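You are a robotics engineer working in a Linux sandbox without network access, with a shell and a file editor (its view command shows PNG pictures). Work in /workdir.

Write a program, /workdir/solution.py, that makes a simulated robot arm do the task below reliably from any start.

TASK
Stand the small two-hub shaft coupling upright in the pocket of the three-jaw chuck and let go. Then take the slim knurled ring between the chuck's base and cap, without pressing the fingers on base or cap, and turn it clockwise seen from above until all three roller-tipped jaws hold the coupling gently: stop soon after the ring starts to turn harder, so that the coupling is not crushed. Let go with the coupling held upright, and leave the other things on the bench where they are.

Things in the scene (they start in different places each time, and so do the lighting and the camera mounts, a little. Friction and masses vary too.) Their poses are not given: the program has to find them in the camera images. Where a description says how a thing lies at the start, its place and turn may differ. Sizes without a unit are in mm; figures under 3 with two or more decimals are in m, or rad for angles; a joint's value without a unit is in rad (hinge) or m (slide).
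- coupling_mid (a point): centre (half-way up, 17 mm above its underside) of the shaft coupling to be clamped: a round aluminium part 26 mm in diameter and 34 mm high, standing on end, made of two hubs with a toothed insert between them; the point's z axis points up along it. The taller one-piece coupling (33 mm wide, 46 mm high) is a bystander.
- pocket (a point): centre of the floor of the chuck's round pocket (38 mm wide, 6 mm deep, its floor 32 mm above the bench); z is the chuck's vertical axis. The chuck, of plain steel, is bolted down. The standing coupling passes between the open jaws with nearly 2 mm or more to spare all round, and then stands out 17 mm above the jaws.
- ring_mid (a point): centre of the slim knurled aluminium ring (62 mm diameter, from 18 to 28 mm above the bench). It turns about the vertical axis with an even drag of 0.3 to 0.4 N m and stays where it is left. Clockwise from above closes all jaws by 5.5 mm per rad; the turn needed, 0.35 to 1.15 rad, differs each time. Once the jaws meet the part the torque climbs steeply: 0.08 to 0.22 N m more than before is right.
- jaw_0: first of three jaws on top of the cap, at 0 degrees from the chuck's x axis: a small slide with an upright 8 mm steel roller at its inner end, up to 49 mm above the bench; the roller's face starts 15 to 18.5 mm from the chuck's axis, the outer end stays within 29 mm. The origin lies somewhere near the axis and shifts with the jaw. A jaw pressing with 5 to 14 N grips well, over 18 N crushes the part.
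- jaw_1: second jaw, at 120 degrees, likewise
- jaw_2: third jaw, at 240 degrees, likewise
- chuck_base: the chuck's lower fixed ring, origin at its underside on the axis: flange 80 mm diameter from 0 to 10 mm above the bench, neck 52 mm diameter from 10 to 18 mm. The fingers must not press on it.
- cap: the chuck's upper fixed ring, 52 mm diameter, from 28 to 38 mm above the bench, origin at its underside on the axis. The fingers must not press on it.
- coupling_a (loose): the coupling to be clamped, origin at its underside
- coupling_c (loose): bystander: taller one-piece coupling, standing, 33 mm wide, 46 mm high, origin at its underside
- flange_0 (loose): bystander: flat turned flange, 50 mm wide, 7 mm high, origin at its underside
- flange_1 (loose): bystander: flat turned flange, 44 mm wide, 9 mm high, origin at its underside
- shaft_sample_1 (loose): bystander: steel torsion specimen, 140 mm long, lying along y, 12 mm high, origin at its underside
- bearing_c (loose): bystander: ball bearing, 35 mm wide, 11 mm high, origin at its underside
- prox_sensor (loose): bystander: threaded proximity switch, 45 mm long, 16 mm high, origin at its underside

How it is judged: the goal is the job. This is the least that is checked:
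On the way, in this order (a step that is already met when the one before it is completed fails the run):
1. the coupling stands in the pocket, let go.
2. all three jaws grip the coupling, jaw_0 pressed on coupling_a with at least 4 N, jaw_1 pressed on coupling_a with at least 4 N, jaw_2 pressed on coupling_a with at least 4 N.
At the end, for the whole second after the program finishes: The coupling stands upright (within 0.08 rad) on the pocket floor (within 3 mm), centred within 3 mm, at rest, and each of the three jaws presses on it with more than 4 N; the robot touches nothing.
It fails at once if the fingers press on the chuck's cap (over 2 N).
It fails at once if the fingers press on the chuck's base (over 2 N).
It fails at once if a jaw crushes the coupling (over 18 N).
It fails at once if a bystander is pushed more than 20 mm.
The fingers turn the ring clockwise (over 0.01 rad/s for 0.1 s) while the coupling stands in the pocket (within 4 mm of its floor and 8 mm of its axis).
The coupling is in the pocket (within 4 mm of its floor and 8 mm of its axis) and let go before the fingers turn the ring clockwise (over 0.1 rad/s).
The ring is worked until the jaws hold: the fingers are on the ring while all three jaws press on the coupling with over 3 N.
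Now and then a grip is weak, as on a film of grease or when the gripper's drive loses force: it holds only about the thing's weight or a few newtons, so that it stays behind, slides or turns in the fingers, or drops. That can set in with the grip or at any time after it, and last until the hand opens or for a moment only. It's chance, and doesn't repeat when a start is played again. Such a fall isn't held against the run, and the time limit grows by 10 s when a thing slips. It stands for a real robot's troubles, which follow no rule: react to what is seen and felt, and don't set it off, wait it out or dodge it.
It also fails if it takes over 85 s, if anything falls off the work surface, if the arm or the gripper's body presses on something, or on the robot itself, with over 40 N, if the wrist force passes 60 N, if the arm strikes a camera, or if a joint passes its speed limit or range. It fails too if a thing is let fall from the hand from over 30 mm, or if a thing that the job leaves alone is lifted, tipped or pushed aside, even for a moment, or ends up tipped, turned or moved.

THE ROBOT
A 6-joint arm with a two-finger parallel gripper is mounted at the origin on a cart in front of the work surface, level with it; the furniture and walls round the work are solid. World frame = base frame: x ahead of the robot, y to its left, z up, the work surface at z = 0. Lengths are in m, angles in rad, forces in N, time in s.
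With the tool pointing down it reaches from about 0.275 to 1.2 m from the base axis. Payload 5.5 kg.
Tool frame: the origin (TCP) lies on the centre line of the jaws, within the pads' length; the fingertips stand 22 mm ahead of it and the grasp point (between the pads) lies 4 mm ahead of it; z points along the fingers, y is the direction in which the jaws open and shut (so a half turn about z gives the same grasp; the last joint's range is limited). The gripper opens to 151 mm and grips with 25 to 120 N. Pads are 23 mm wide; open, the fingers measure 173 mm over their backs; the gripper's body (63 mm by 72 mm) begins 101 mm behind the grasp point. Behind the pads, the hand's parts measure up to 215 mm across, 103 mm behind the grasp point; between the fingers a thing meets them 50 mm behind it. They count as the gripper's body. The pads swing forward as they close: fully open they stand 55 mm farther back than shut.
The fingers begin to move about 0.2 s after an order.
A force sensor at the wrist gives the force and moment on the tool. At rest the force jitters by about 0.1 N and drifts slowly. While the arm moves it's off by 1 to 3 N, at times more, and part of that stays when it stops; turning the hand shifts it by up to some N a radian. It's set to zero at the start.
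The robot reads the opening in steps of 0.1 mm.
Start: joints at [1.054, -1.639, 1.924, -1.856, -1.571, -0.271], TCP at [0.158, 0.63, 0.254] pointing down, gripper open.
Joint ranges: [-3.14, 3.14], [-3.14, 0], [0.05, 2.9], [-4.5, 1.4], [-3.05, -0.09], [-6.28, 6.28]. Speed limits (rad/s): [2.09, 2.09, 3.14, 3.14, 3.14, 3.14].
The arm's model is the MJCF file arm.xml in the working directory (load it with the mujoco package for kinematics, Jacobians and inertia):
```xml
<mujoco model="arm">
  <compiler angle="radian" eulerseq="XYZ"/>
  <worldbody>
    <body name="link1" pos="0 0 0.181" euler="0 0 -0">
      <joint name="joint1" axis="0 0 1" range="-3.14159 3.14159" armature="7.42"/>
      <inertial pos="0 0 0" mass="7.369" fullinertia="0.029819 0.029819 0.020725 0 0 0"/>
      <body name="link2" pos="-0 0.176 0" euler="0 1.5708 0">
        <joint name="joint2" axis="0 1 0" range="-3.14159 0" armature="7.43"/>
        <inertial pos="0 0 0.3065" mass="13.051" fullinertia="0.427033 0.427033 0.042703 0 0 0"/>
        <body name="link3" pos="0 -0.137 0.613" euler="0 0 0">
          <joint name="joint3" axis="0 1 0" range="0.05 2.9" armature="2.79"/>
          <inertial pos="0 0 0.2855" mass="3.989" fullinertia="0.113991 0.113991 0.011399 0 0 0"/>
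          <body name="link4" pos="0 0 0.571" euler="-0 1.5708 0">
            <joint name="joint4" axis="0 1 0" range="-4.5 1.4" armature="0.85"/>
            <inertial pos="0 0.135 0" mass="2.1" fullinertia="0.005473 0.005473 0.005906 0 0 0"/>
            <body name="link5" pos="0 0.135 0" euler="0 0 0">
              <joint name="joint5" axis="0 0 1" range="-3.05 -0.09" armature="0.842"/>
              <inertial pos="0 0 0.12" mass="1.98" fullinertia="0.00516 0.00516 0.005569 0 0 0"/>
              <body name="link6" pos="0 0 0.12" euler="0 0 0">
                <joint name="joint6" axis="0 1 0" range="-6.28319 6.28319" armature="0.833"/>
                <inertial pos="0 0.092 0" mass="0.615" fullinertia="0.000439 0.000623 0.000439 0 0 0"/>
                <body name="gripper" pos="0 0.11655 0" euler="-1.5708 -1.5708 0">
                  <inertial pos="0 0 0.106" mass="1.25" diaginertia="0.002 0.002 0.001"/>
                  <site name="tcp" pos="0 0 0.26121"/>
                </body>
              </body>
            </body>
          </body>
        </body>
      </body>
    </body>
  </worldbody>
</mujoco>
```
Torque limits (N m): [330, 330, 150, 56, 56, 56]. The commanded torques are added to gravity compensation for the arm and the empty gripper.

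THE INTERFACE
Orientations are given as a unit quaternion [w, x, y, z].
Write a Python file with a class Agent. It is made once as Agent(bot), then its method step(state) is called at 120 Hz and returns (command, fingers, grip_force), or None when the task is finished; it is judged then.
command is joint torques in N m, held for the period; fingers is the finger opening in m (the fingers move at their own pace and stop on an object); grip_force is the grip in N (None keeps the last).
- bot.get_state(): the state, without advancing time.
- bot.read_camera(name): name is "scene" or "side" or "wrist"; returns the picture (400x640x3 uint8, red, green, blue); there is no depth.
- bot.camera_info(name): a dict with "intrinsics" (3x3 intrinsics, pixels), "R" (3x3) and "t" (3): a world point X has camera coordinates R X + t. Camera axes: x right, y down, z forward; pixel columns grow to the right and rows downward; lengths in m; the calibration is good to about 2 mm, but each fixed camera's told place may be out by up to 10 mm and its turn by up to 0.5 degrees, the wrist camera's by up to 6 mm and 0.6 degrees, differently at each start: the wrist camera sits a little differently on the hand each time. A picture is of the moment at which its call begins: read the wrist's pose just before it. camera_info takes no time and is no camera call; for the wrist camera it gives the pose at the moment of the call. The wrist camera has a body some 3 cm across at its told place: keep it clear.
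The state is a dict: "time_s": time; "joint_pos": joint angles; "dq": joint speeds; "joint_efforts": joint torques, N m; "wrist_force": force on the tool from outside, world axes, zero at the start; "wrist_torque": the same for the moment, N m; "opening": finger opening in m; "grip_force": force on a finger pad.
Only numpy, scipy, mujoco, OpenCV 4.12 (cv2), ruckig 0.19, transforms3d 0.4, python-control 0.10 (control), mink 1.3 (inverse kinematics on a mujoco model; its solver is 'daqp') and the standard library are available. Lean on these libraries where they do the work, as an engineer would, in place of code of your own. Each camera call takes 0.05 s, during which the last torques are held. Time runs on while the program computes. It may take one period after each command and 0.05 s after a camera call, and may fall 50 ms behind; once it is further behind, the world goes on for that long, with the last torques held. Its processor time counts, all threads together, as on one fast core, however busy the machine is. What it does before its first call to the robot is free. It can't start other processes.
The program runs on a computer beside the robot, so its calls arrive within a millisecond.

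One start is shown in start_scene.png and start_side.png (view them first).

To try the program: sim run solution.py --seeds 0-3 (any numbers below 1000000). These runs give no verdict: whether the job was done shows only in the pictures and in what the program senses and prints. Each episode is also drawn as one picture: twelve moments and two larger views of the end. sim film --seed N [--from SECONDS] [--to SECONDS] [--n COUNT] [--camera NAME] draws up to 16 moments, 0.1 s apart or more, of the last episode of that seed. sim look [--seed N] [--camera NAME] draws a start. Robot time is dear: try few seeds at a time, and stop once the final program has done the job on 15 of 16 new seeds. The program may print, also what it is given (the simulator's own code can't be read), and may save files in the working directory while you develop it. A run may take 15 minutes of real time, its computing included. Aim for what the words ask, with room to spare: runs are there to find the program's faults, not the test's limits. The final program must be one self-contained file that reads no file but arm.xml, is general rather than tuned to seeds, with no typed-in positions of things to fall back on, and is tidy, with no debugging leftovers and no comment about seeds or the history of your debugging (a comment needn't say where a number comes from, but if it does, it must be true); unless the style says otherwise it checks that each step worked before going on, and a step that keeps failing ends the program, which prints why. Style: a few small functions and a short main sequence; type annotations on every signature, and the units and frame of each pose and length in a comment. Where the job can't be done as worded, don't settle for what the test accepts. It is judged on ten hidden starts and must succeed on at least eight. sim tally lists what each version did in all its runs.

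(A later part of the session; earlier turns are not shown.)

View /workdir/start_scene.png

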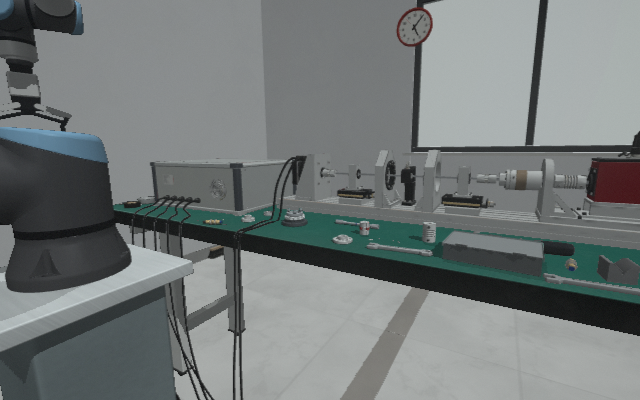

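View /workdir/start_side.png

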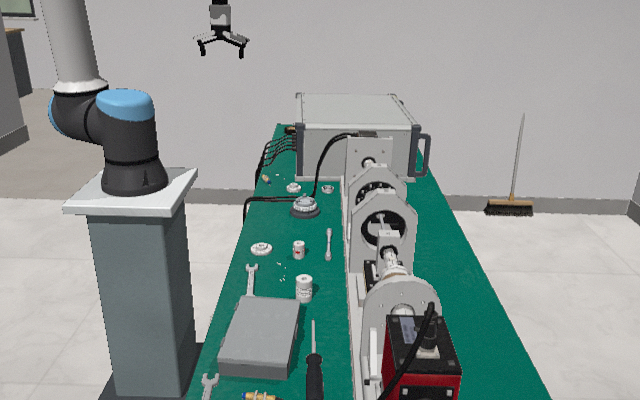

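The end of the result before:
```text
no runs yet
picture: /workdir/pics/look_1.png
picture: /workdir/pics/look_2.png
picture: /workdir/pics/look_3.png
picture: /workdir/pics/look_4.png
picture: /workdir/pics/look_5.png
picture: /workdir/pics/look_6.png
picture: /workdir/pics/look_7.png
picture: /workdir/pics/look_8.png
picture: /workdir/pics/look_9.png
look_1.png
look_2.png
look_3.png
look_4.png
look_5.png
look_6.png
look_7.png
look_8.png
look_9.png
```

```bash
cd /workdir; python -c "
import cv2,numpy as np
I=[cv2.imread(f'pics/look_{i}.png') for i in range(1,10)]
print([i.shape for i in I])
cv2.imwrite('pics/m.png',np.vstack([np.hstack(I[2*k:2*k+2]) for k in range(4)]))"
```

View /workdir/pics/m.png

View /workdir/pics/look_9.png

```text
[(400, 640, 3), (400, 640, 3), (400, 640, 3), (400, 640, 3), (400, 640, 3), (400, 640, 3), (400, 640, 3), (400, 640, 3), (400, 640, 3)]
```

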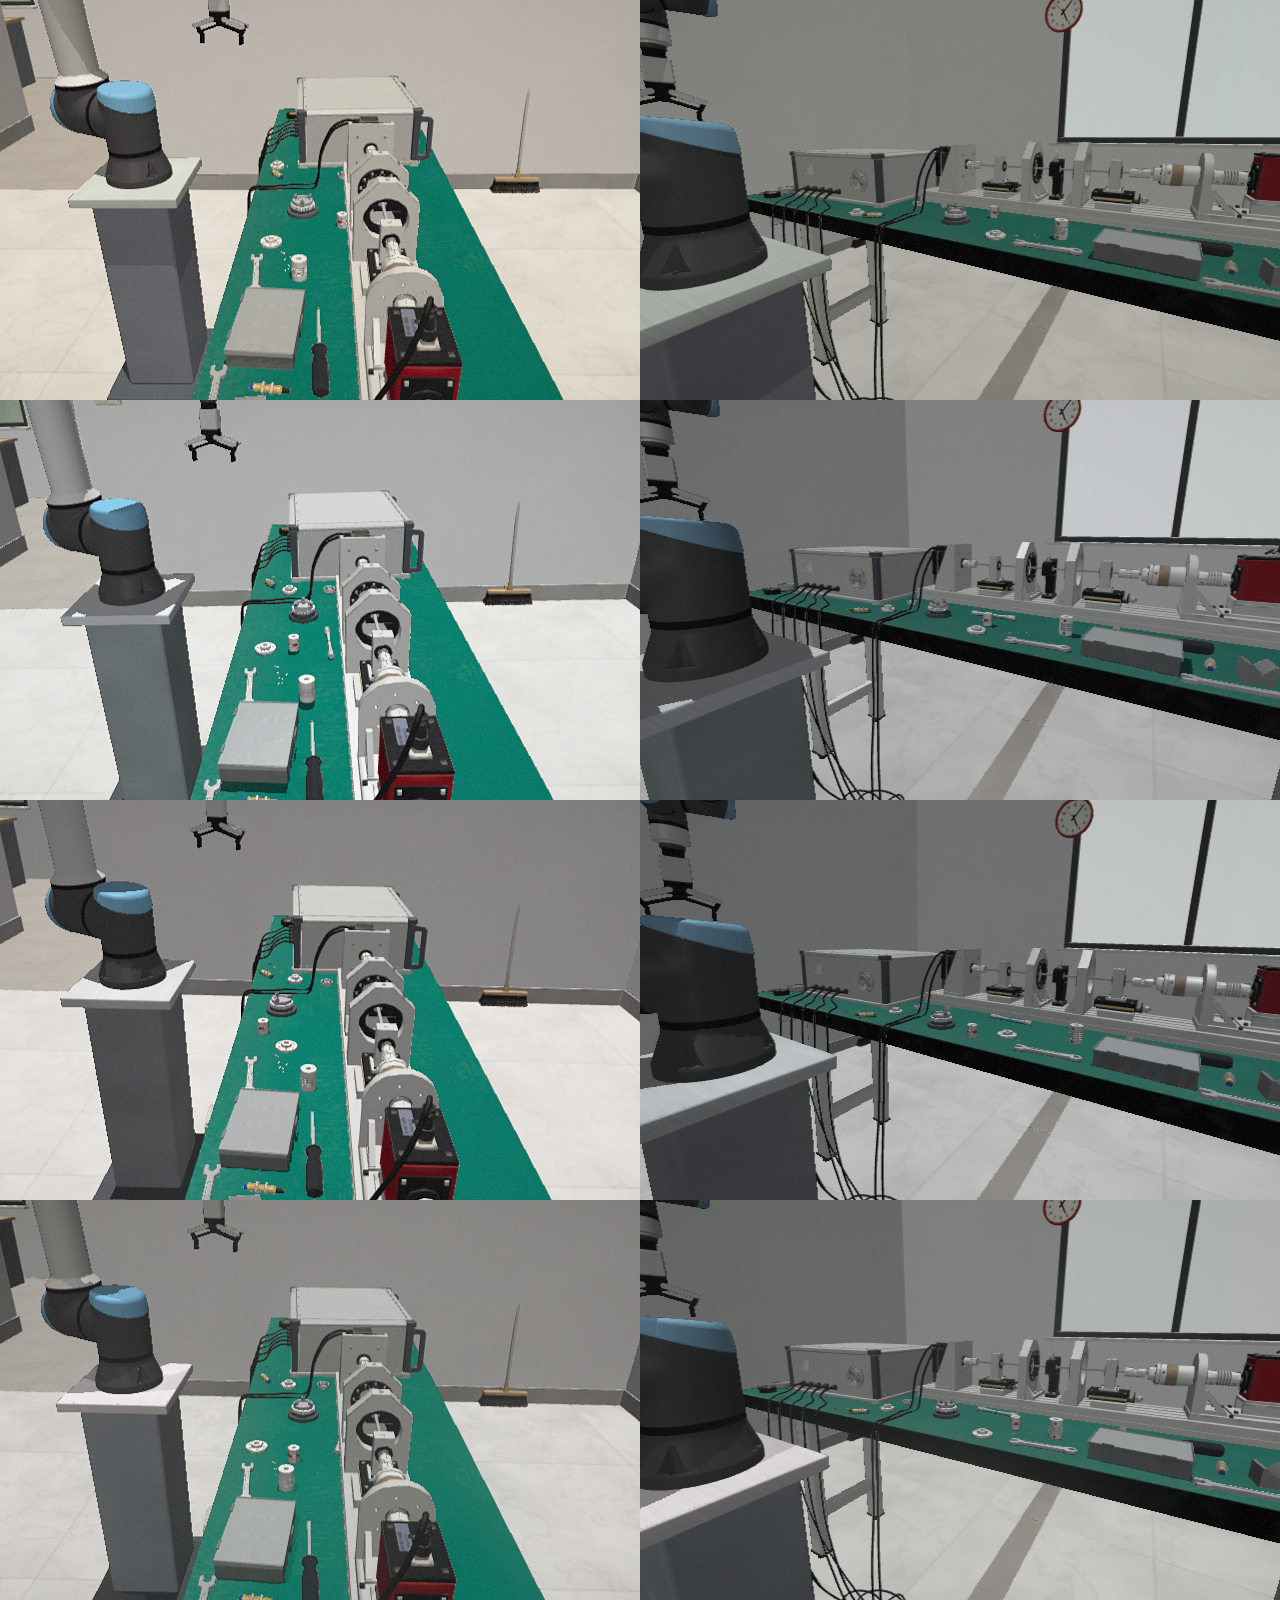

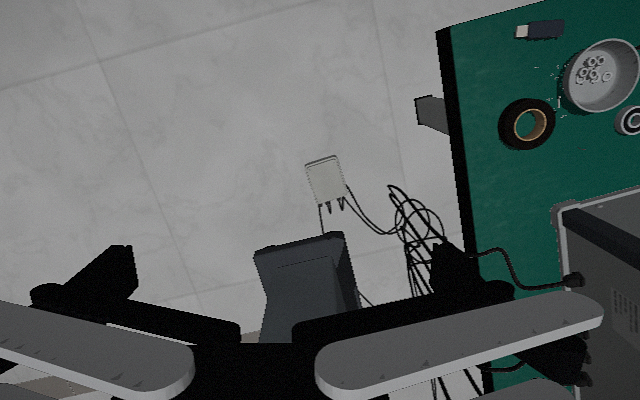

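```bash
cd /workdir; mkdir -p dev; cat > dev/p0.py <<'E'
import numpy as np, mujoco, pickle
np.set_printoptions(precision=4,suppress=True)
class Agent:
    def __init__(s,bot):
        m=mujoco.MjModel.from_xml_path('arm.xml'); d=mujoco.MjData(m)
        st=bot.get_state(); print(st)
        d.qpos[:]=st['joint_pos']; mujoco.mj_forward(m,d)
        p=d.site_xpos[0];R=d.site_xmat[0].reshape(3,3);print(p,R)
        o={}
        for n in('scene','side','wrist'):
            c=bot.camera_info(n);Rc=np.array(c['R']);t=np.array(c['t']);print(n,c,-Rc.T@t)
            o[n]=(c,bot.read_camera(n))
        print(R.T@(-Rc.T@t-p),R.T@Rc.T)
        pickle.dump(o,open('dev/p0.pkl','wb'))
    def step(s,st): return None
E
sim run dev/p0.py --seeds 0; ls dev
```

```text
seed 0: ran (1.45 s)
  peaks (forces smoothed over 0.04 s; joint_speed as a share of its limit): {'wrist_N': 0.49, 'joint_speed': 0.0}
  printed:
    {'time_s': 0.0, 'joint_pos': array([ 1.054 , -1.6383,  1.9252, -1.856 , -1.5708, -0.271 ]), 'dq': array([ 0.0006, -0.0004, -0.0012, -0.0005, -0.001 , -0.    ]), 'joint_efforts': array([  0.0315, -40.3984, -47.1668,  -4.5618,  -0.0077,   0.0156]), 'wrist_force': array([0., 0., 0.]), 'wrist_torque': array([-0.0001, -0.0008,  0.0005]), 'grip_force': 0.0, 'opening': 0.150855}
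    [0.1579 0.6299 0.2531] [[ 0.2433  0.9699 -0.0008]
     [ 0.9699 -0.2433 -0.0014]
     [-0.0016 -0.0004 -1.    ]]
    scene {'intrinsics': array([[303.8087,   0.    , 322.299 ],
           [  0.    , 303.8087, 199.5727],
           [  0.    ,   0.    ,   1.    ]]), 'R': array([[ 0.5096, -0.8597, -0.0348],
           [-0.1876, -0.0716, -0.9796],
           [ 0.8397,  0.5057, -0.1978]]), 't': array([-0.4909,  0.1377,  0.6014])} [-0.229  -0.7164  0.2367]
    side {'intrinsics': array([[520.2887,   0.    , 317.3503],
           [  0.    , 520.2887, 198.8413],
           [  0.    ,   0.    ,   1.    ]]), 'R': array([[ 0.9997, -0.0036, -0.0237],
           [-0.0231, -0.4025, -0.9151],
           [-0.0063,  0.9154, -0.4024]]), 't': array([-0.5399, -0.0325,  1.5569])} [ 0.5487 -1.4402  0.584 ]
    wrist {'intrinsics': array([[363.85  ,   0.    , 316.1155],
           [  0.    , 363.85  , 201.5046],
           [  0.    ,   0.    ,   1.    ]]), 'R': array([[ 0.97  , -0.2433,  0.0006],
           [-0.2304, -0.9177,  0.3237],
           [-0.0782, -0.3141, -0.9462]]), 't': array([-0.0193,  0.5518,  0.6684])} [0.1981 0.7117 0.4538]
    [ 0.0887  0.019  -0.2009] [[ 0.     -0.9467 -0.3222]
     [ 1.     -0.0003  0.001 ]
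     [-0.0011 -0.3222  0.9467]]
1 run
p0.pkl
p0.py
```

```bash
cd /workdir; cat > dev/a.py <<'E'
import pickle,numpy as np,cv2
o=pickle.load(open('dev/p0.pkl','rb'))
def bp(n,u,v,z=0):
    c=o[n][0];C=-c['R'].T@c['t'];d=c['R'].T@np.linalg.solve(c['intrinsics'],[u,v,1]);return (C+d*(z-C[2])/d[2]).round(3)
for nm,u,v,z in[('chuck',305,211,.01),('coup',299,257,0),('c',304,300,0),('edge',230,260,0),('rig',346,260,0),('rig',349,390,0),('box',297,180,0),('box',415,180,0),('gbox',285,380,0)]: print(nm,bp('side',u,v,z))
def tri(a,b):
    A=0;B=0
    for n,(u,v) in(('side',a),('scene',b)):
        c=o[n][0];C=-c['R'].T@c['t'];d=c['R'].T@np.linalg.solve(c['intrinsics'],[u,v,1]);d/=np.linalg.norm(d);P=np.eye(3)-np.outer(d,d);A=A+P;B=B+P@C
    return np.linalg.solve(A,B).round(3)
print(tri((299,125),(236,164)),tri((347,140),(314,154)))
cv2.imwrite('pics/m.png',np.vstack([cv2.resize(o['side'][1][100:330,200:480,::-1],None,fx=4,fy=4,interpolation=cv2.INTER_CUBIC),cv2.resize(o['scene'][1][130:280,220:500,::-1],None,fx=4,fy=4,interpolation=cv2.INTER_CUBIC)]))
E
python dev/a.py
```

View /workdir/pics/m.png

```text
chuck [ 0.507 -0.211  0.01 ]
coup [ 0.498 -0.431  0.   ]
c [ 0.512 -0.597  0.   ]
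edge [ 0.345 -0.438  0.   ]
rig [ 0.601 -0.449  0.   ]
rig [ 0.585 -0.835  0.   ]
box [0.478 0.034 0.   ]
box [0.833 0.012 0.   ]
gbox [ 0.487 -0.811  0.   ]
[0.491 0.046 0.166] [ 0.619 -0.18   0.189]
```

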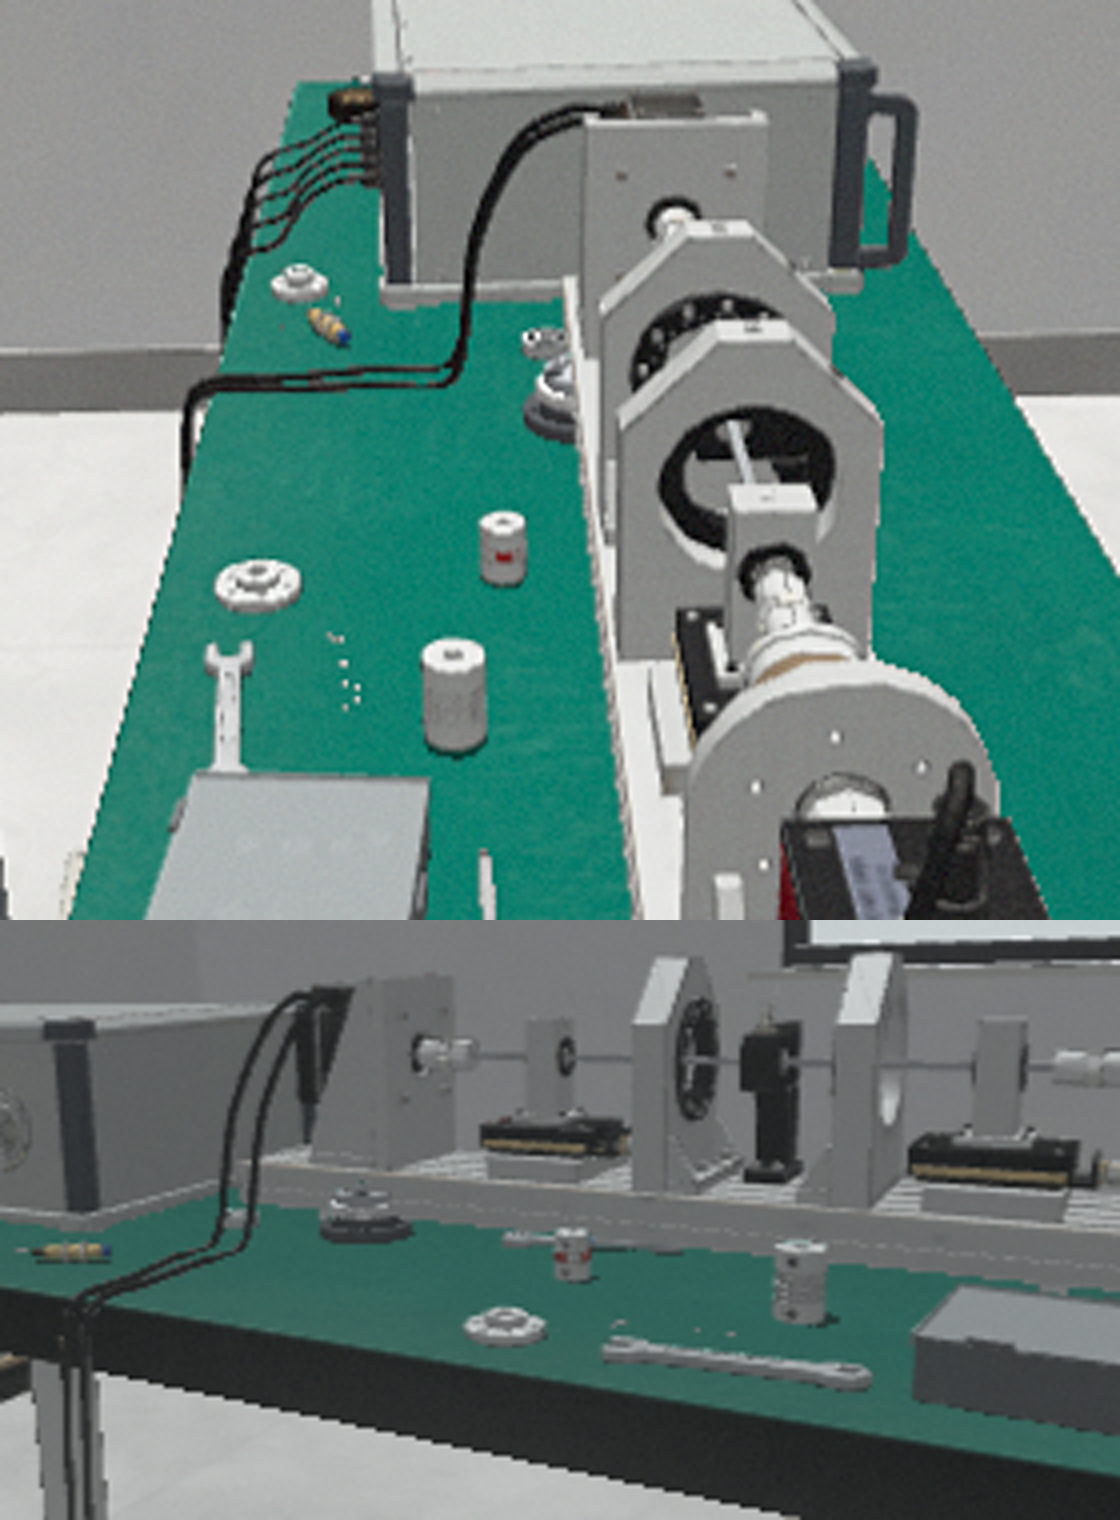

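```bash
cd /workdir; cat > dev/base.py <<'E'
import numpy as np, mujoco, pickle, cv2, time
from scipy.spatial.transform import Rotation as Rot
np.set_printoptions(precision=4,suppress=True,linewidth=160)
DT=1/120
def down(yaw):
    c,s=np.cos(yaw),np.sin(yaw)
    return np.array([[-c,-s,0],[-s,c,0],[0,0,-1.]])
class Arm:
    def __init__(s,bot):
        s.m=mujoco.MjModel.from_xml_path('arm.xml'); s.d=mujoco.MjData(s.m); s.bot=bot
        s.st=bot.get_state(); s.q=s.st['joint_pos'].copy(); s.dq=np.zeros(6); s.ddq=np.zeros(6); s.I=np.zeros(6)
        s.open=.151; s.force=40; s.log=[]; s.pics=[]
    def fk(s,q):
        s.d.qpos[:]=q; mujoco.mj_kinematics(s.m,s.d); mujoco.mj_comPos(s.m,s.d)
        return s.d.site_xpos[0].copy(), s.d.site_xmat[0].reshape(3,3).copy()
    def ik(s,p,R,q):
        q=q.copy();J=np.zeros((6,6))
        for _ in range(50):
            p0,R0=s.fk(q); e=np.r_[p-p0,cv2.Rodrigues(R@R0.T)[0].ravel()]
            E=R@R0.T
            if np.trace(E)>2.9: e[3:]=.5*np.array([E[2,1]-E[1,2],E[0,2]-E[2,0],E[1,0]-E[0,1]])
            if abs(e).max()<1e-9:break
            mujoco.mj_jacSite(s.m,s.d,J[:3],J[3:],0); dq=np.linalg.solve(J,e); q+=dq*min(1,.4/abs(dq).max())
        return q
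    def torque(s):
        q,dq=s.st['joint_pos'],s.st['dq']; p,R=s.fk(q); mujoco.mj_crb(s.m,s.d)
        s.d.qvel[:]=0; mujoco.mj_forward(s.m,s.d); g=s.d.qfrc_bias.copy()
        s.d.qvel[:]=s.dq; mujoco.mj_forward(s.m,s.d)
        w=30.
        e=s.q-q; s.I+=e*DT*w*w*6
        a=s.ddq+w*w*e+1.6*w*(s.dq-dq)+s.I; t=np.zeros(6); mujoco.mj_mulM(s.m,s.d,t,a)
        t+=s.d.qfrc_bias-g
        s.log.append(np.r_[s.st['time_s'],q,s.q,dq,t,s.st['wrist_force'],s.st['wrist_torque'],s.st['opening'],s.st['grip_force'],p,s.fk(s.q)[0],s.dq])
        return t
    def follow(s,f,T):
        t0=s.st['time_s']
        def g(t):
            u=np.clip(t/T,0,1);return f(u**3*(10-15*u+6*u*u))
        while (t:=s.st['time_s']-t0)<T:
            a,b,c=g(t-DT),g(t),g(t+DT); s.q,s.dq,s.ddq=b,(c-a)/2/DT,(a+c-2*b)/DT**2
            yield
        s.q=g(T);s.dq=s.ddq=np.zeros(6)
    def jmove(s,p,yaw,T):
        q0=s.q.copy(); p0,R0=s.fk(q0); g=q0.copy(); sw=np.arctan2(p[1],p[0])-np.arctan2(p0[1],p0[0]); g[0]+=sw
        g[5]+=(sw+np.arctan2(-R0[1,0],-R0[0,0])-yaw+np.pi)%(2*np.pi)-np.pi
        q1=s.ik(np.array(p),down(yaw),g); print(q1)
        yield from s.follow(lambda u:q0+u*(q1-q0),T); s.pose=np.r_[p,yaw]
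    def move(s,pose,T):
        a=s.pose.copy();b=np.array(pose,float)
        def f(u):
            x=a+u*(b-a);return s.ik(x[:3],down(x[3]),s.q)
        yield from s.follow(f,T); s.pose=b
    def wait(s,T):
        t0=s.st['time_s']
        while s.st['time_s']-t0<T: yield
    def snap(s,n='wrist'):
        yield from s.wait(.3)
        st=s.bot.get_state();c=s.bot.camera_info(n);im=s.bot.read_camera(n);s.pics.append((n,c,im,s.fk(st['joint_pos']),st))
        yield
class Agent:
    def __init__(s,bot):
        s.a=Arm(bot); s.g=main(s.a)
    def step(s,st):
        s.a.st=st
        try: next(s.g)
        except StopIteration:
            k=int(abs(s.a.bot.camera_info('side')['t'][0])*1e6);print('id',k)
            pickle.dump((np.array(s.a.log),s.a.pics),open(f'dev/{TAG}_{k}.pkl','wb')); return None
        return s.a.torque(),s.a.open,s.a.force
E
cat dev/base.py - > dev/p1.py <<'E'
TAG='p1'
def main(a):
    yield from a.snap('side'); yield from a.snap('scene')
    yield from a.jmove([.48,-.33,.28],0,3.)
    yield from a.snap()
    yield from a.move([.48,-.2,.28,0],1); yield from a.snap()
    a.open=.062
    yield from a.move([.42,-.45,.28,0],1.5); yield from a.snap()
    a.open=0
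    yield from a.move([.42,-.33,.15,0],1.5); yield from a.snap()
E
sim run dev/p1.py --seeds 0-1
```

```text
seed 0: ran (10.48 s)
  peaks (forces smoothed over 0.04 s; joint_speed as a share of its limit): {'wrist_N': 1.7, 'joint_speed': 0.58}
  printed:
    [-0.9056 -1.7703  1.9893 -1.7899 -1.5708  2.236 ]
    id 539879
seed 1: ran (10.48 s)
  peaks (forces smoothed over 0.04 s; joint_speed as a share of its limit): {'wrist_N': 1.7, 'joint_speed': 0.59}
  printed:
    [-0.9056 -1.7703  1.9893 -1.7899 -1.5708  2.236 ]
    id 541045
seed 0 drawn, picture: /workdir/pics/film_3_0.png
seed 1 drawn, picture: /workdir/pics/film_3_1.png
2 run
```

```bash
cd /workdir; python -c "import matplotlib" ; cat > dev/a.py <<'E'
import pickle,numpy as np,cv2,glob
np.set_printoptions(precision=3,suppress=True,linewidth=200)
cols=[]
for f in sorted(glob.glob('dev/p1_*')):
    L,P=pickle.load(open(f,'rb'))
    cols.append(np.vstack([p[2][...,::-1] for p in P[2:]]))
for r in L[::24]: print(round(r[0],2),(r[33:36]-r[36:39])*1e3,r[19:25],r[25:31],r[31])
cv2.imwrite('pics/m.png',np.hstack(cols))
E
python dev/a.py
```

View /workdir/pics/m.png

```text
0.0 [0. 0. 0.] [ 0.126 -0.069  0.281  0.023 -0.056 -0.041] [0.    0.    0.    0.009 0.006 0.003] 0.150855
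0.2 [0.014 0.006 0.015] [ 0.666 -0.385 -0.067 -0.01  -0.032 -0.011] [-0.159 -0.159 -0.166 -0.016  0.01  -0.001] 0.150855
0.45 [-0.011  0.003 -0.016] [ 0.227 -0.76  -0.452 -0.083 -0.022 -0.014] [-0.143  0.012  0.125 -0.006  0.014  0.008] 0.150855
0.65 [-0.016 -0.023 -0.024] [ 0.066 -0.313 -0.522 -0.075 -0.005  0.022] [-0.003  0.069 -0.025 -0.002  0.014  0.005] 0.150855
0.9 [-0.02  -0.026 -0.056] [-7.35  -1.032 -0.641 -0.082 -0.147  0.785] [-0.772  0.423 -0.039  0.027  0.132  0.014] 0.150855
1.1 [-0.029  0.001  0.011] [-13.569   0.248  -0.404  -0.048  -0.243   1.35 ] [-2.279  0.581 -0.172  0.1    0.201  0.017] 0.150855
1.3 [-0.027  0.011 -0.012] [-15.85   -0.155  -0.217  -0.046  -0.26    1.682] [-2.22   0.505  1.497  0.131  0.208  0.018] 0.150855
1.5 [-0.03   0.026  0.004] [-15.366  -0.079   0.56    0.137  -0.273   1.774] [-2.149  0.721 -0.39   0.206  0.173  0.02 ] 0.150855
1.7 [0.001 0.013 0.008] [-14.158  -1.311   1.197   0.242  -0.221   1.69 ] [-3.508  0.365 -0.907  0.248  0.031  0.006] 0.150855
1.9 [-0.019  0.031 -0.01 ] [-11.43   -1.902   1.222   0.305  -0.093   1.435] [-1.586  2.626  1.892  0.23  -0.128 -0.004] 0.150855
2.1 [-0.017  0.013 -0.003] [-7.932 -2.65   0.844  0.197 -0.05   1.109] [-2.104  2.565 -0.268  0.158 -0.221 -0.021] 0.150855
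2.3 [-0.002  0.011 -0.007] [-3.784 -2.867  1.321  0.318  0.019  0.661] [ 0.342  3.239  0.516  0.021 -0.27  -0.04 ] 0.150855
2.5 [-0.007  0.006  0.002] [ 0.588 -2.969  1.034  0.26   0.04   0.178] [-0.148  3.842  0.458 -0.113 -0.213 -0.067] 0.150855
2.7 [-0.013 -0.005 -0.007] [ 4.834 -1.985  0.987  0.241  0.149 -0.31 ] [-0.956  1.01   1.571 -0.208 -0.114 -0.079] 0.150855
2.9 [-0.003 -0.026  0.018] [ 8.414 -0.966  0.625  0.14   0.214 -0.758] [-1.592  3.098  0.191 -0.238 -0.007 -0.075] 0.150855
3.1 [-0.011 -0.032  0.02 ] [ 9.513  0.483  0.665  0.07   0.202 -0.971] [-0.949  2.273 -0.42  -0.214  0.099 -0.075] 0.150855
3.3 [-0.024 -0.023  0.012] [ 9.297 -0.166  0.13   0.002  0.172 -0.989] [-0.863  3.017 -0.397 -0.153  0.098 -0.078] 0.150855
3.5 [-0.013 -0.024  0.021] [ 6.84  -0.226  0.019  0.05   0.121 -0.738] [-0.55   3.344 -0.404 -0.083  0.081 -0.069] 0.150855
3.7 [-0.022 -0.009 -0.008] [ 0.779 -0.181  0.12  -0.007  0.025 -0.072] [ 0.153  3.461 -0.098 -0.003  0.012 -0.054] 0.150855
3.9 [-0.019 -0.008 -0.024] [ 0.588 -0.381 -0.189  0.     0.016 -0.017] [-0.003  3.77  -0.203  0.018  0.005 -0.052] 0.150855
4.15 [ 0.016 -0.002  0.01 ] [ 6.46  -6.885  1.432  0.199  0.159  0.417] [ 0.354  2.786 -0.152 -0.108 -0.002 -0.066] 0.150855
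4.35 [-0.02   0.004  0.008] [10.646 -8.824  2.687  0.355  0.202  0.81 ] [ 0.473  2.248  0.676 -0.184 -0.003 -0.056] 0.150855
4.55 [ 0.005 -0.014  0.005] [ 3.956 -0.254  0.445  0.167 -0.014  0.43 ] [ 1.535  3.419  0.843  0.005 -0.003 -0.056] 0.150855
4.75 [-0.01  -0.006 -0.017] [-6.609  7.328 -1.774 -0.278 -0.126 -0.516] [ 0.587  4.955  0.542  0.22   0.004 -0.053] 0.150855
4.95 [-0.001 -0.008 -0.002] [-9.484  6.947 -0.9   -0.205 -0.189 -0.722] [-0.185  4.177 -0.158  0.224  0.004 -0.059] 0.150855
5.15 [-0.     0.034  0.009] [-0.061  0.742  0.296 -0.006 -0.01   0.017] [ 0.17   3.55   0.258  0.018 -0.008 -0.068] 0.150855
5.35 [0.003 0.017 0.004] [0.069 0.407 0.049 0.012 0.004 0.028] [ 0.137  3.52  -0.148  0.012 -0.005 -0.056] 0.150855
5.6 [ 0.01   0.054 -0.026] [-9.959  3.002 -0.54  -0.137 -0.145 -0.801] [ 0.159  4.942 -0.291  0.184 -0.043 -0.058] 0.150855
5.8 [ 0.     0.035 -0.024] [-11.99    5.918  -1.47   -0.239  -0.222  -1.016] [ 0.642  4.835 -0.329  0.208 -0.035 -0.056] 0.13311399999999998
6.0 [0.014 0.014 0.009] [-7.318  5.955 -1.478 -0.23  -0.064 -0.627] [-0.822  3.094  0.65   0.119 -0.026 -0.054] 0.09831
6.2 [ 0.01   0.021 -0.017] [ 0.307  3.777 -0.901 -0.028 -0.011  0.   ] [-0.4    4.485  0.255 -0.003  0.02  -0.057] 0.06339299999999999
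6.4 [0.003 0.002 0.003] [ 5.934 -2.661  0.938  0.251  0.062  0.495] [ 0.163  3.996  0.539 -0.125  0.025 -0.063] 0.062036999999999995
6.6 [-0.015 -0.016  0.014] [ 8.113 -6.763  1.6    0.248  0.12   0.563] [-0.25   2.62  -0.637 -0.186  0.042 -0.05 ] 0.062036999999999995
6.8 [-0.011 -0.023  0.011] [ 6.266 -6.36   1.28   0.181  0.101  0.422] [-0.322  3.039 -0.839 -0.141  0.045 -0.061] 0.062036999999999995
7.0 [ 0.002 -0.013 -0.019] [-0.074 -0.629 -0.453 -0.068 -0.01   0.044] [ 0.193  3.735 -0.111  0.01  -0.007 -0.06 ] 0.062036999999999995
7.2 [-0.008  0.006 -0.015] [ 0.156 -0.477 -0.411 -0.074 -0.003 -0.003] [ 0.131  3.614  0.04   0.015  0.006 -0.057] 0.062036999999999995
7.45 [ 0.    -0.009 -0.001] [ 1.539 -1.517  2.949 -0.224  0.03   0.209] [ 0.348  3.117  0.655 -0.079  0.003 -0.059] 0.062036999999999995
7.65 [-0.004  0.003 -0.003] [ 3.812 -3.133  3.575 -0.395  0.066  0.209] [-0.097  2.24   0.746 -0.104  0.001 -0.052] 0.041019
7.85 [-0.011 -0.01   0.001] [ 3.185 -1.788  3.032 -0.296  0.04   0.197] [-0.715  3.977  0.256 -0.033  0.001 -0.064] 0.00904
8.05 [-0.     0.016  0.002] [ 0.793  0.365  0.22  -0.295 -0.068  0.193] [-0.71   4.562 -0.77   0.013  0.004 -0.054] 0.0
8.25 [ 0.01  -0.001  0.006] [-1.366  1.979 -2.226  0.027  0.003 -0.05 ] [-0.813  4.093 -0.585  0.089  0.007 -0.062] 0.0
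8.45 [ 0.01  -0.018  0.02 ] [-2.879  0.616 -3.709  0.196 -0.061 -0.217] [ 0.79   4.284 -0.875  0.112 -0.    -0.062] 0.0
8.65 [ 0.004  0.004 -0.012] [-2.442  1.473 -2.718  0.207 -0.005 -0.22 ] [-0.088  4.078 -0.527  0.087  0.001 -0.048] 0.0
8.85 [ 0.001 -0.004  0.003] [-0.469  0.153 -0.395 -0.02   0.042 -0.053] [ 0.192  3.57  -0.044 -0.006 -0.006 -0.052] 0.0
9.05 [-0.     0.006 -0.011] [-0.474  0.04  -0.162 -0.065 -0.016 -0.049] [ 0.083  3.596 -0.026  0.029  0.011 -0.049] -0.0
```

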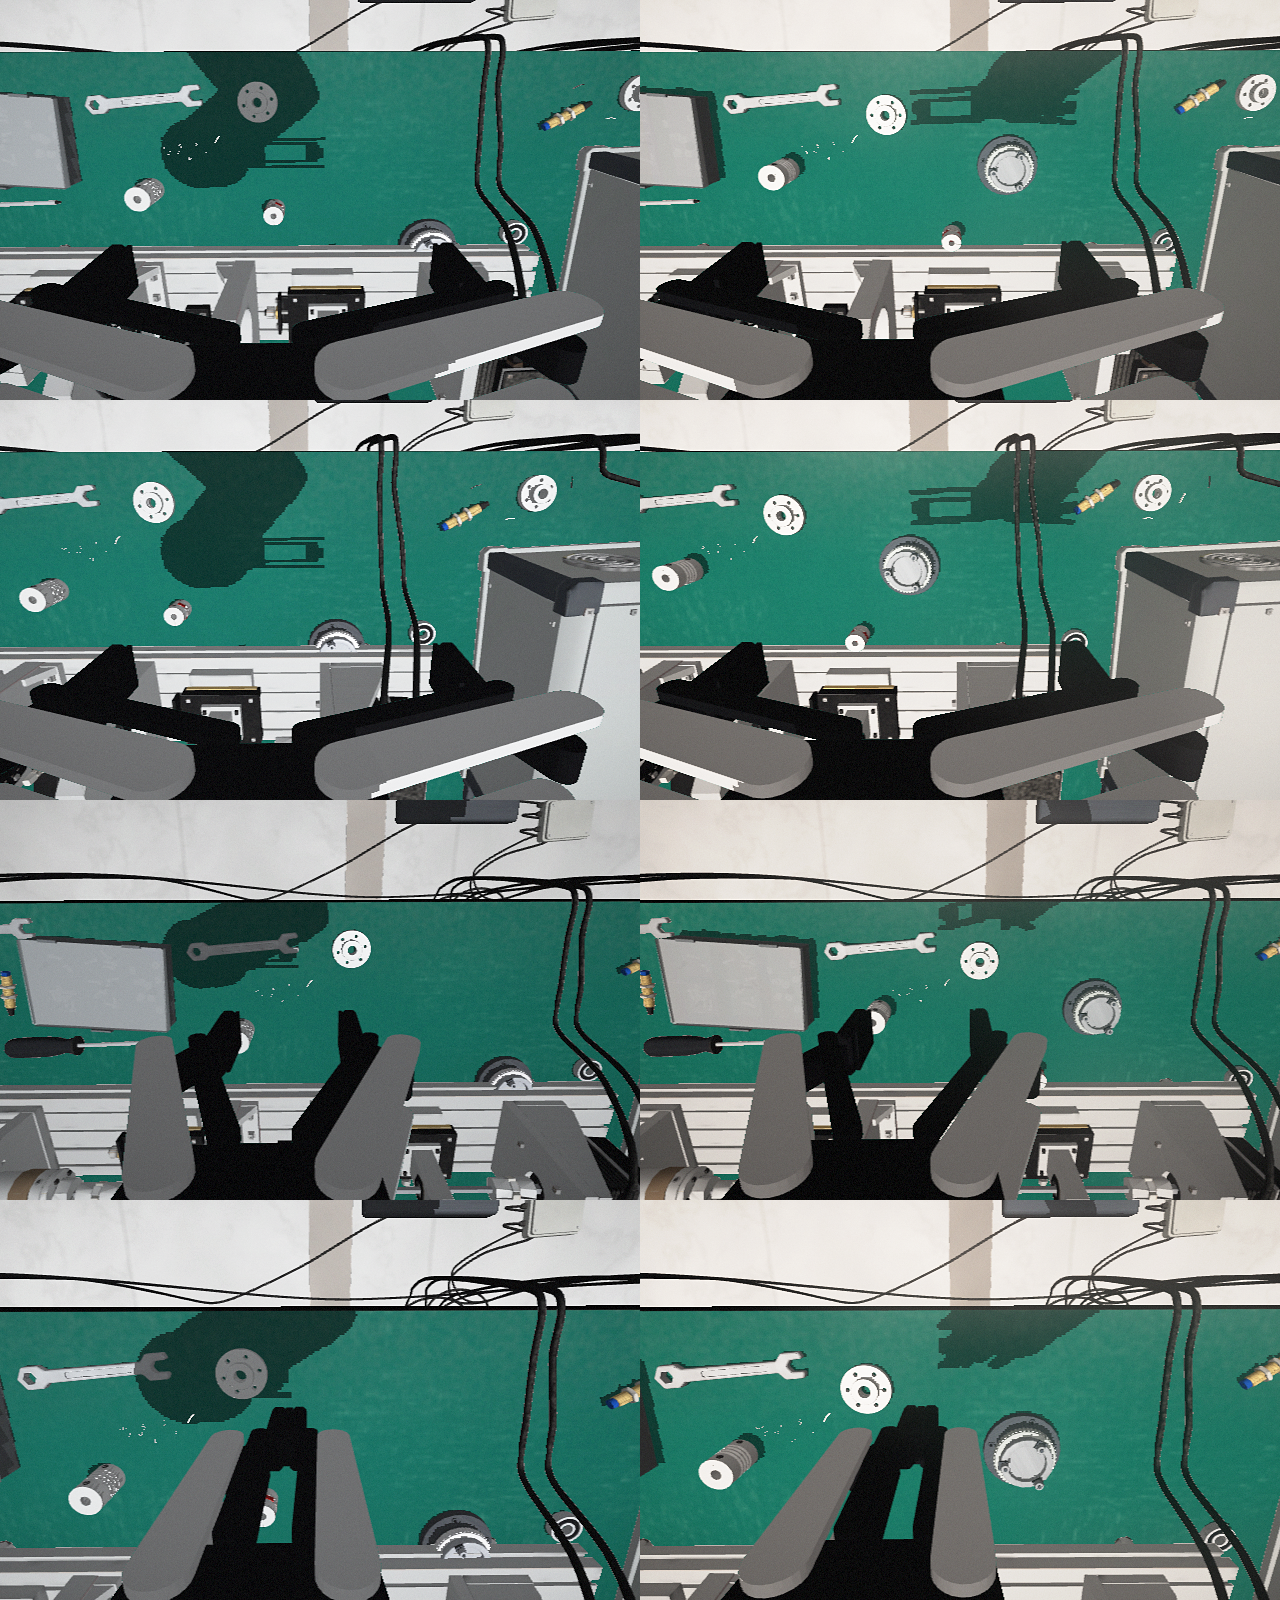

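```bash
cd /workdir; for s in $(seq 5 40); do f=$(sim look --seed $s --camera side | awk '{print $2}'); cp $f dev/side_$s.png; done; python -c "
import cv2,numpy as np
I=[cv2.putText(cv2.resize(cv2.imread(f'dev/side_{i}.png')[150:330,225:385],None,fx=1.6,fy=1.6,interpolation=cv2.INTER_CUBIC),str(i),(3,20),0,.7,(0,0,255),2) for i in range(5,41)]
cv2.imwrite('pics/m.png',np.vstack([np.hstack(I[6*k:6*k+6]) for k in range(6)]))"
```

View /workdir/pics/m.png

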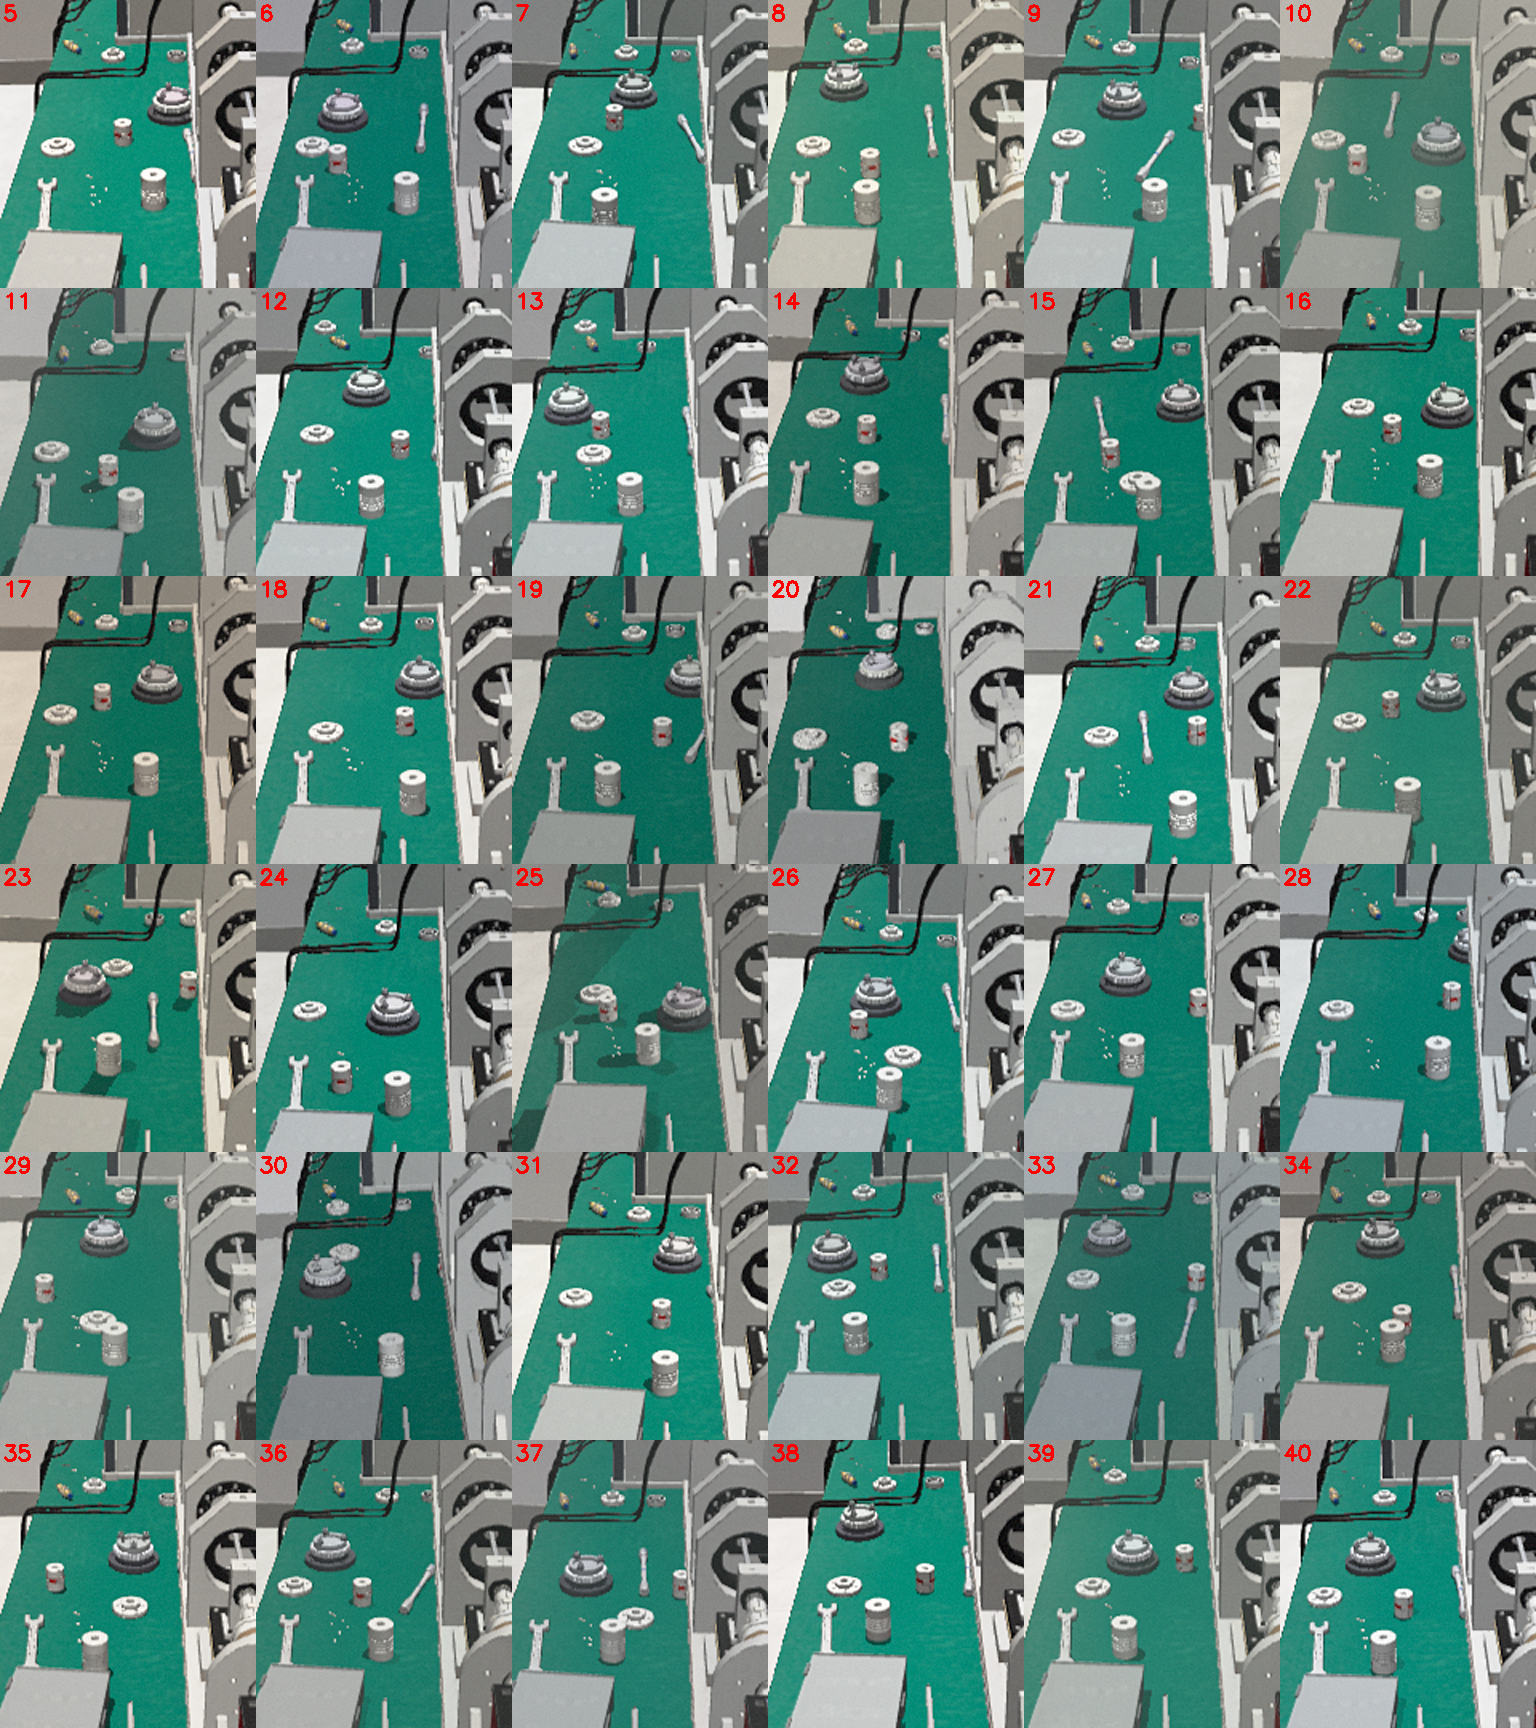

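```bash
cd /workdir; cat > dev/a.py <<'E'
import pickle,numpy as np,cv2,glob
def ray(p,u,v):
    c=p[1];C=-c['R'].T@c['t'];d=c['R'].T@np.linalg.solve(c['intrinsics'],[u,v,1]);return C,d/np.linalg.norm(d)
def bp(p,u,v,z=0):
    C,d=ray(p,u,v);return (C+d*(z-C[2])/d[2]).round(4)
L,P=pickle.load(open('dev/p1_539879.pkl','rb'))
print(bp(P[2],273,215,.034),bp(P[3],336,620,.0),bp(P[2],300,52))
for z in(0,.02,.04,.05,.06):print(z,bp(P[2],330,245,z),bp(P[5],400,345,z),bp(P[2],330,252,z),bp(P[5],400,360,z))
E
python dev/a.py; sim look --seed 30 --camera scene
```

```text
[ 0.562  -0.3671  0.034 ] [ 1.5691 -0.1348  0.    ] [ 0.3615 -0.3302  0.    ]
0 [ 0.6218 -0.2902 -0.    ] [ 0.6291 -0.2119  0.    ] [ 0.6331 -0.2901  0.    ] [ 0.651  -0.2102  0.    ]
0.02 [ 0.6122 -0.2911  0.02  ] [ 0.6121 -0.2175  0.02  ] [ 0.623 -0.291  0.02 ] [ 0.6327 -0.216   0.02  ]
0.04 [ 0.6026 -0.292   0.04  ] [ 0.5951 -0.2232  0.04  ] [ 0.613  -0.2918  0.04  ] [ 0.6145 -0.2217  0.04  ]
0.05 [ 0.5978 -0.2924  0.05  ] [ 0.5866 -0.226   0.05  ] [ 0.6079 -0.2923  0.05  ] [ 0.6054 -0.2246  0.05  ]
0.06 [ 0.593  -0.2928  0.06  ] [ 0.5781 -0.2288  0.06  ] [ 0.6029 -0.2927  0.06  ] [ 0.5963 -0.2275  0.06  ]
picture: /workdir/pics/look_46.png
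```

```bash
cd /workdir; cat dev/base.py - > dev/p2.py <<'E'
TAG='p2'
def touch(a,zmin,v=.008,lim=3):
    yield from a.wait(.3)
    f0=a.st['wrist_force'].copy();n=0
    while a.pose[2]>zmin:
        n+=1;vv=v*min(1,n/30)
        a.pose[2]-=vv*DT;q=a.ik(a.pose[:3],down(a.pose[3]),a.q);a.dq=(q-a.q)/DT;a.q=q
        yield
        if np.linalg.norm(a.st['wrist_force']-f0)>lim:break
    a.dq=np.zeros(6)
    print('touch',a.st['time_s'],a.st['opening'],a.fk(a.st['joint_pos'])[0],a.st['wrist_force']-f0)
    yield from a.move(a.pose+[0,0,.003,0],.3)
def main(a):
    yield from a.jmove([.48,-.33,.28],0,3.)
    yield from a.move([.6,-.3,.30,0],1); yield from a.snap()
    yield from a.move([.7,-.2,.30,0],1); yield from a.snap()
    yield from a.move([.7,-.45,.30,0],1.2); yield from a.snap()
    yield from a.move([.56,-.33,.30,0],1.2)
    yield from a.move([.56,-.33,.08,0],1.2); yield from a.snap()
    yield from a.move([.46,-.25,.08,0],1.2)
    a.open=0
    yield from a.wait(1.3)
    yield from a.move([.46,-.25,.035,0],1.)
    for o in(0,.026,.045,.062,.075,.09):
        a.open=o; yield from a.wait(.5)
        yield from touch(a,-.01)
    yield from a.move([.46,-.25,.30,0],1.2)
    a.open=.045
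    yield from a.move([.622,-.29,.30,0],1.2)
    yield from touch(a,.085,.04,8); yield from a.snap()
    yield from touch(a,.045,.008,4); yield from a.snap()
E
sim run dev/p2.py --seeds 0; python -c "
import pickle,numpy as np,cv2
L,P=pickle.load(open('dev/p2_539879.pkl','rb'));I=[p[2][...,::-1] for p in P]
cv2.imwrite('pics/m.png',np.vstack([np.hstack(I[2*k:2*k+2]) for k in range(3)]))"
```

View /workdir/pics/m.png

View /workdir/pics/look_46.png

```text
seed 0: ran (41.54 s)
  peaks (forces smoothed over 0.04 s; joint_speed as a share of its limit): {'wrist_N': 6.7, 'joint_speed': 0.59}
  printed:
    [-0.9056 -1.7703  1.9893 -1.7899 -1.5708  2.236 ]
    touch 16.125 0.0 [ 0.46  -0.25   0.022] [-1.6314  1.6569 10.1646]
    touch 17.8667 0.02599 [ 0.46   -0.25    0.0209] [-2.9632  2.1612 12.3155]
    touch 19.75 0.044974 [ 0.46   -0.25    0.0186] [-3.0718  2.1982 12.2135]
    touch 21.725 0.062036999999999995 [ 0.46   -0.25    0.0155] [-0.6945  0.9777  4.6794]
    touch 23.725 0.075032 [ 0.46   -0.25    0.0124] [-3.1942  1.9398 11.6619]
    touch 25.9 0.090061 [ 0.46   -0.25    0.0078] [-0.9824  1.0825  6.9539]
    touch 34.425 0.044974 [ 0.622  -0.29    0.0845] [-0.0944 -0.3781  0.0869]
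    touch 39.575 0.044974 [ 0.622  -0.29    0.0554] [-0.7096  1.0645  3.9301]
    id 539879
seed 0 drawn, picture: /workdir/pics/film_4_0.png
1 run
```

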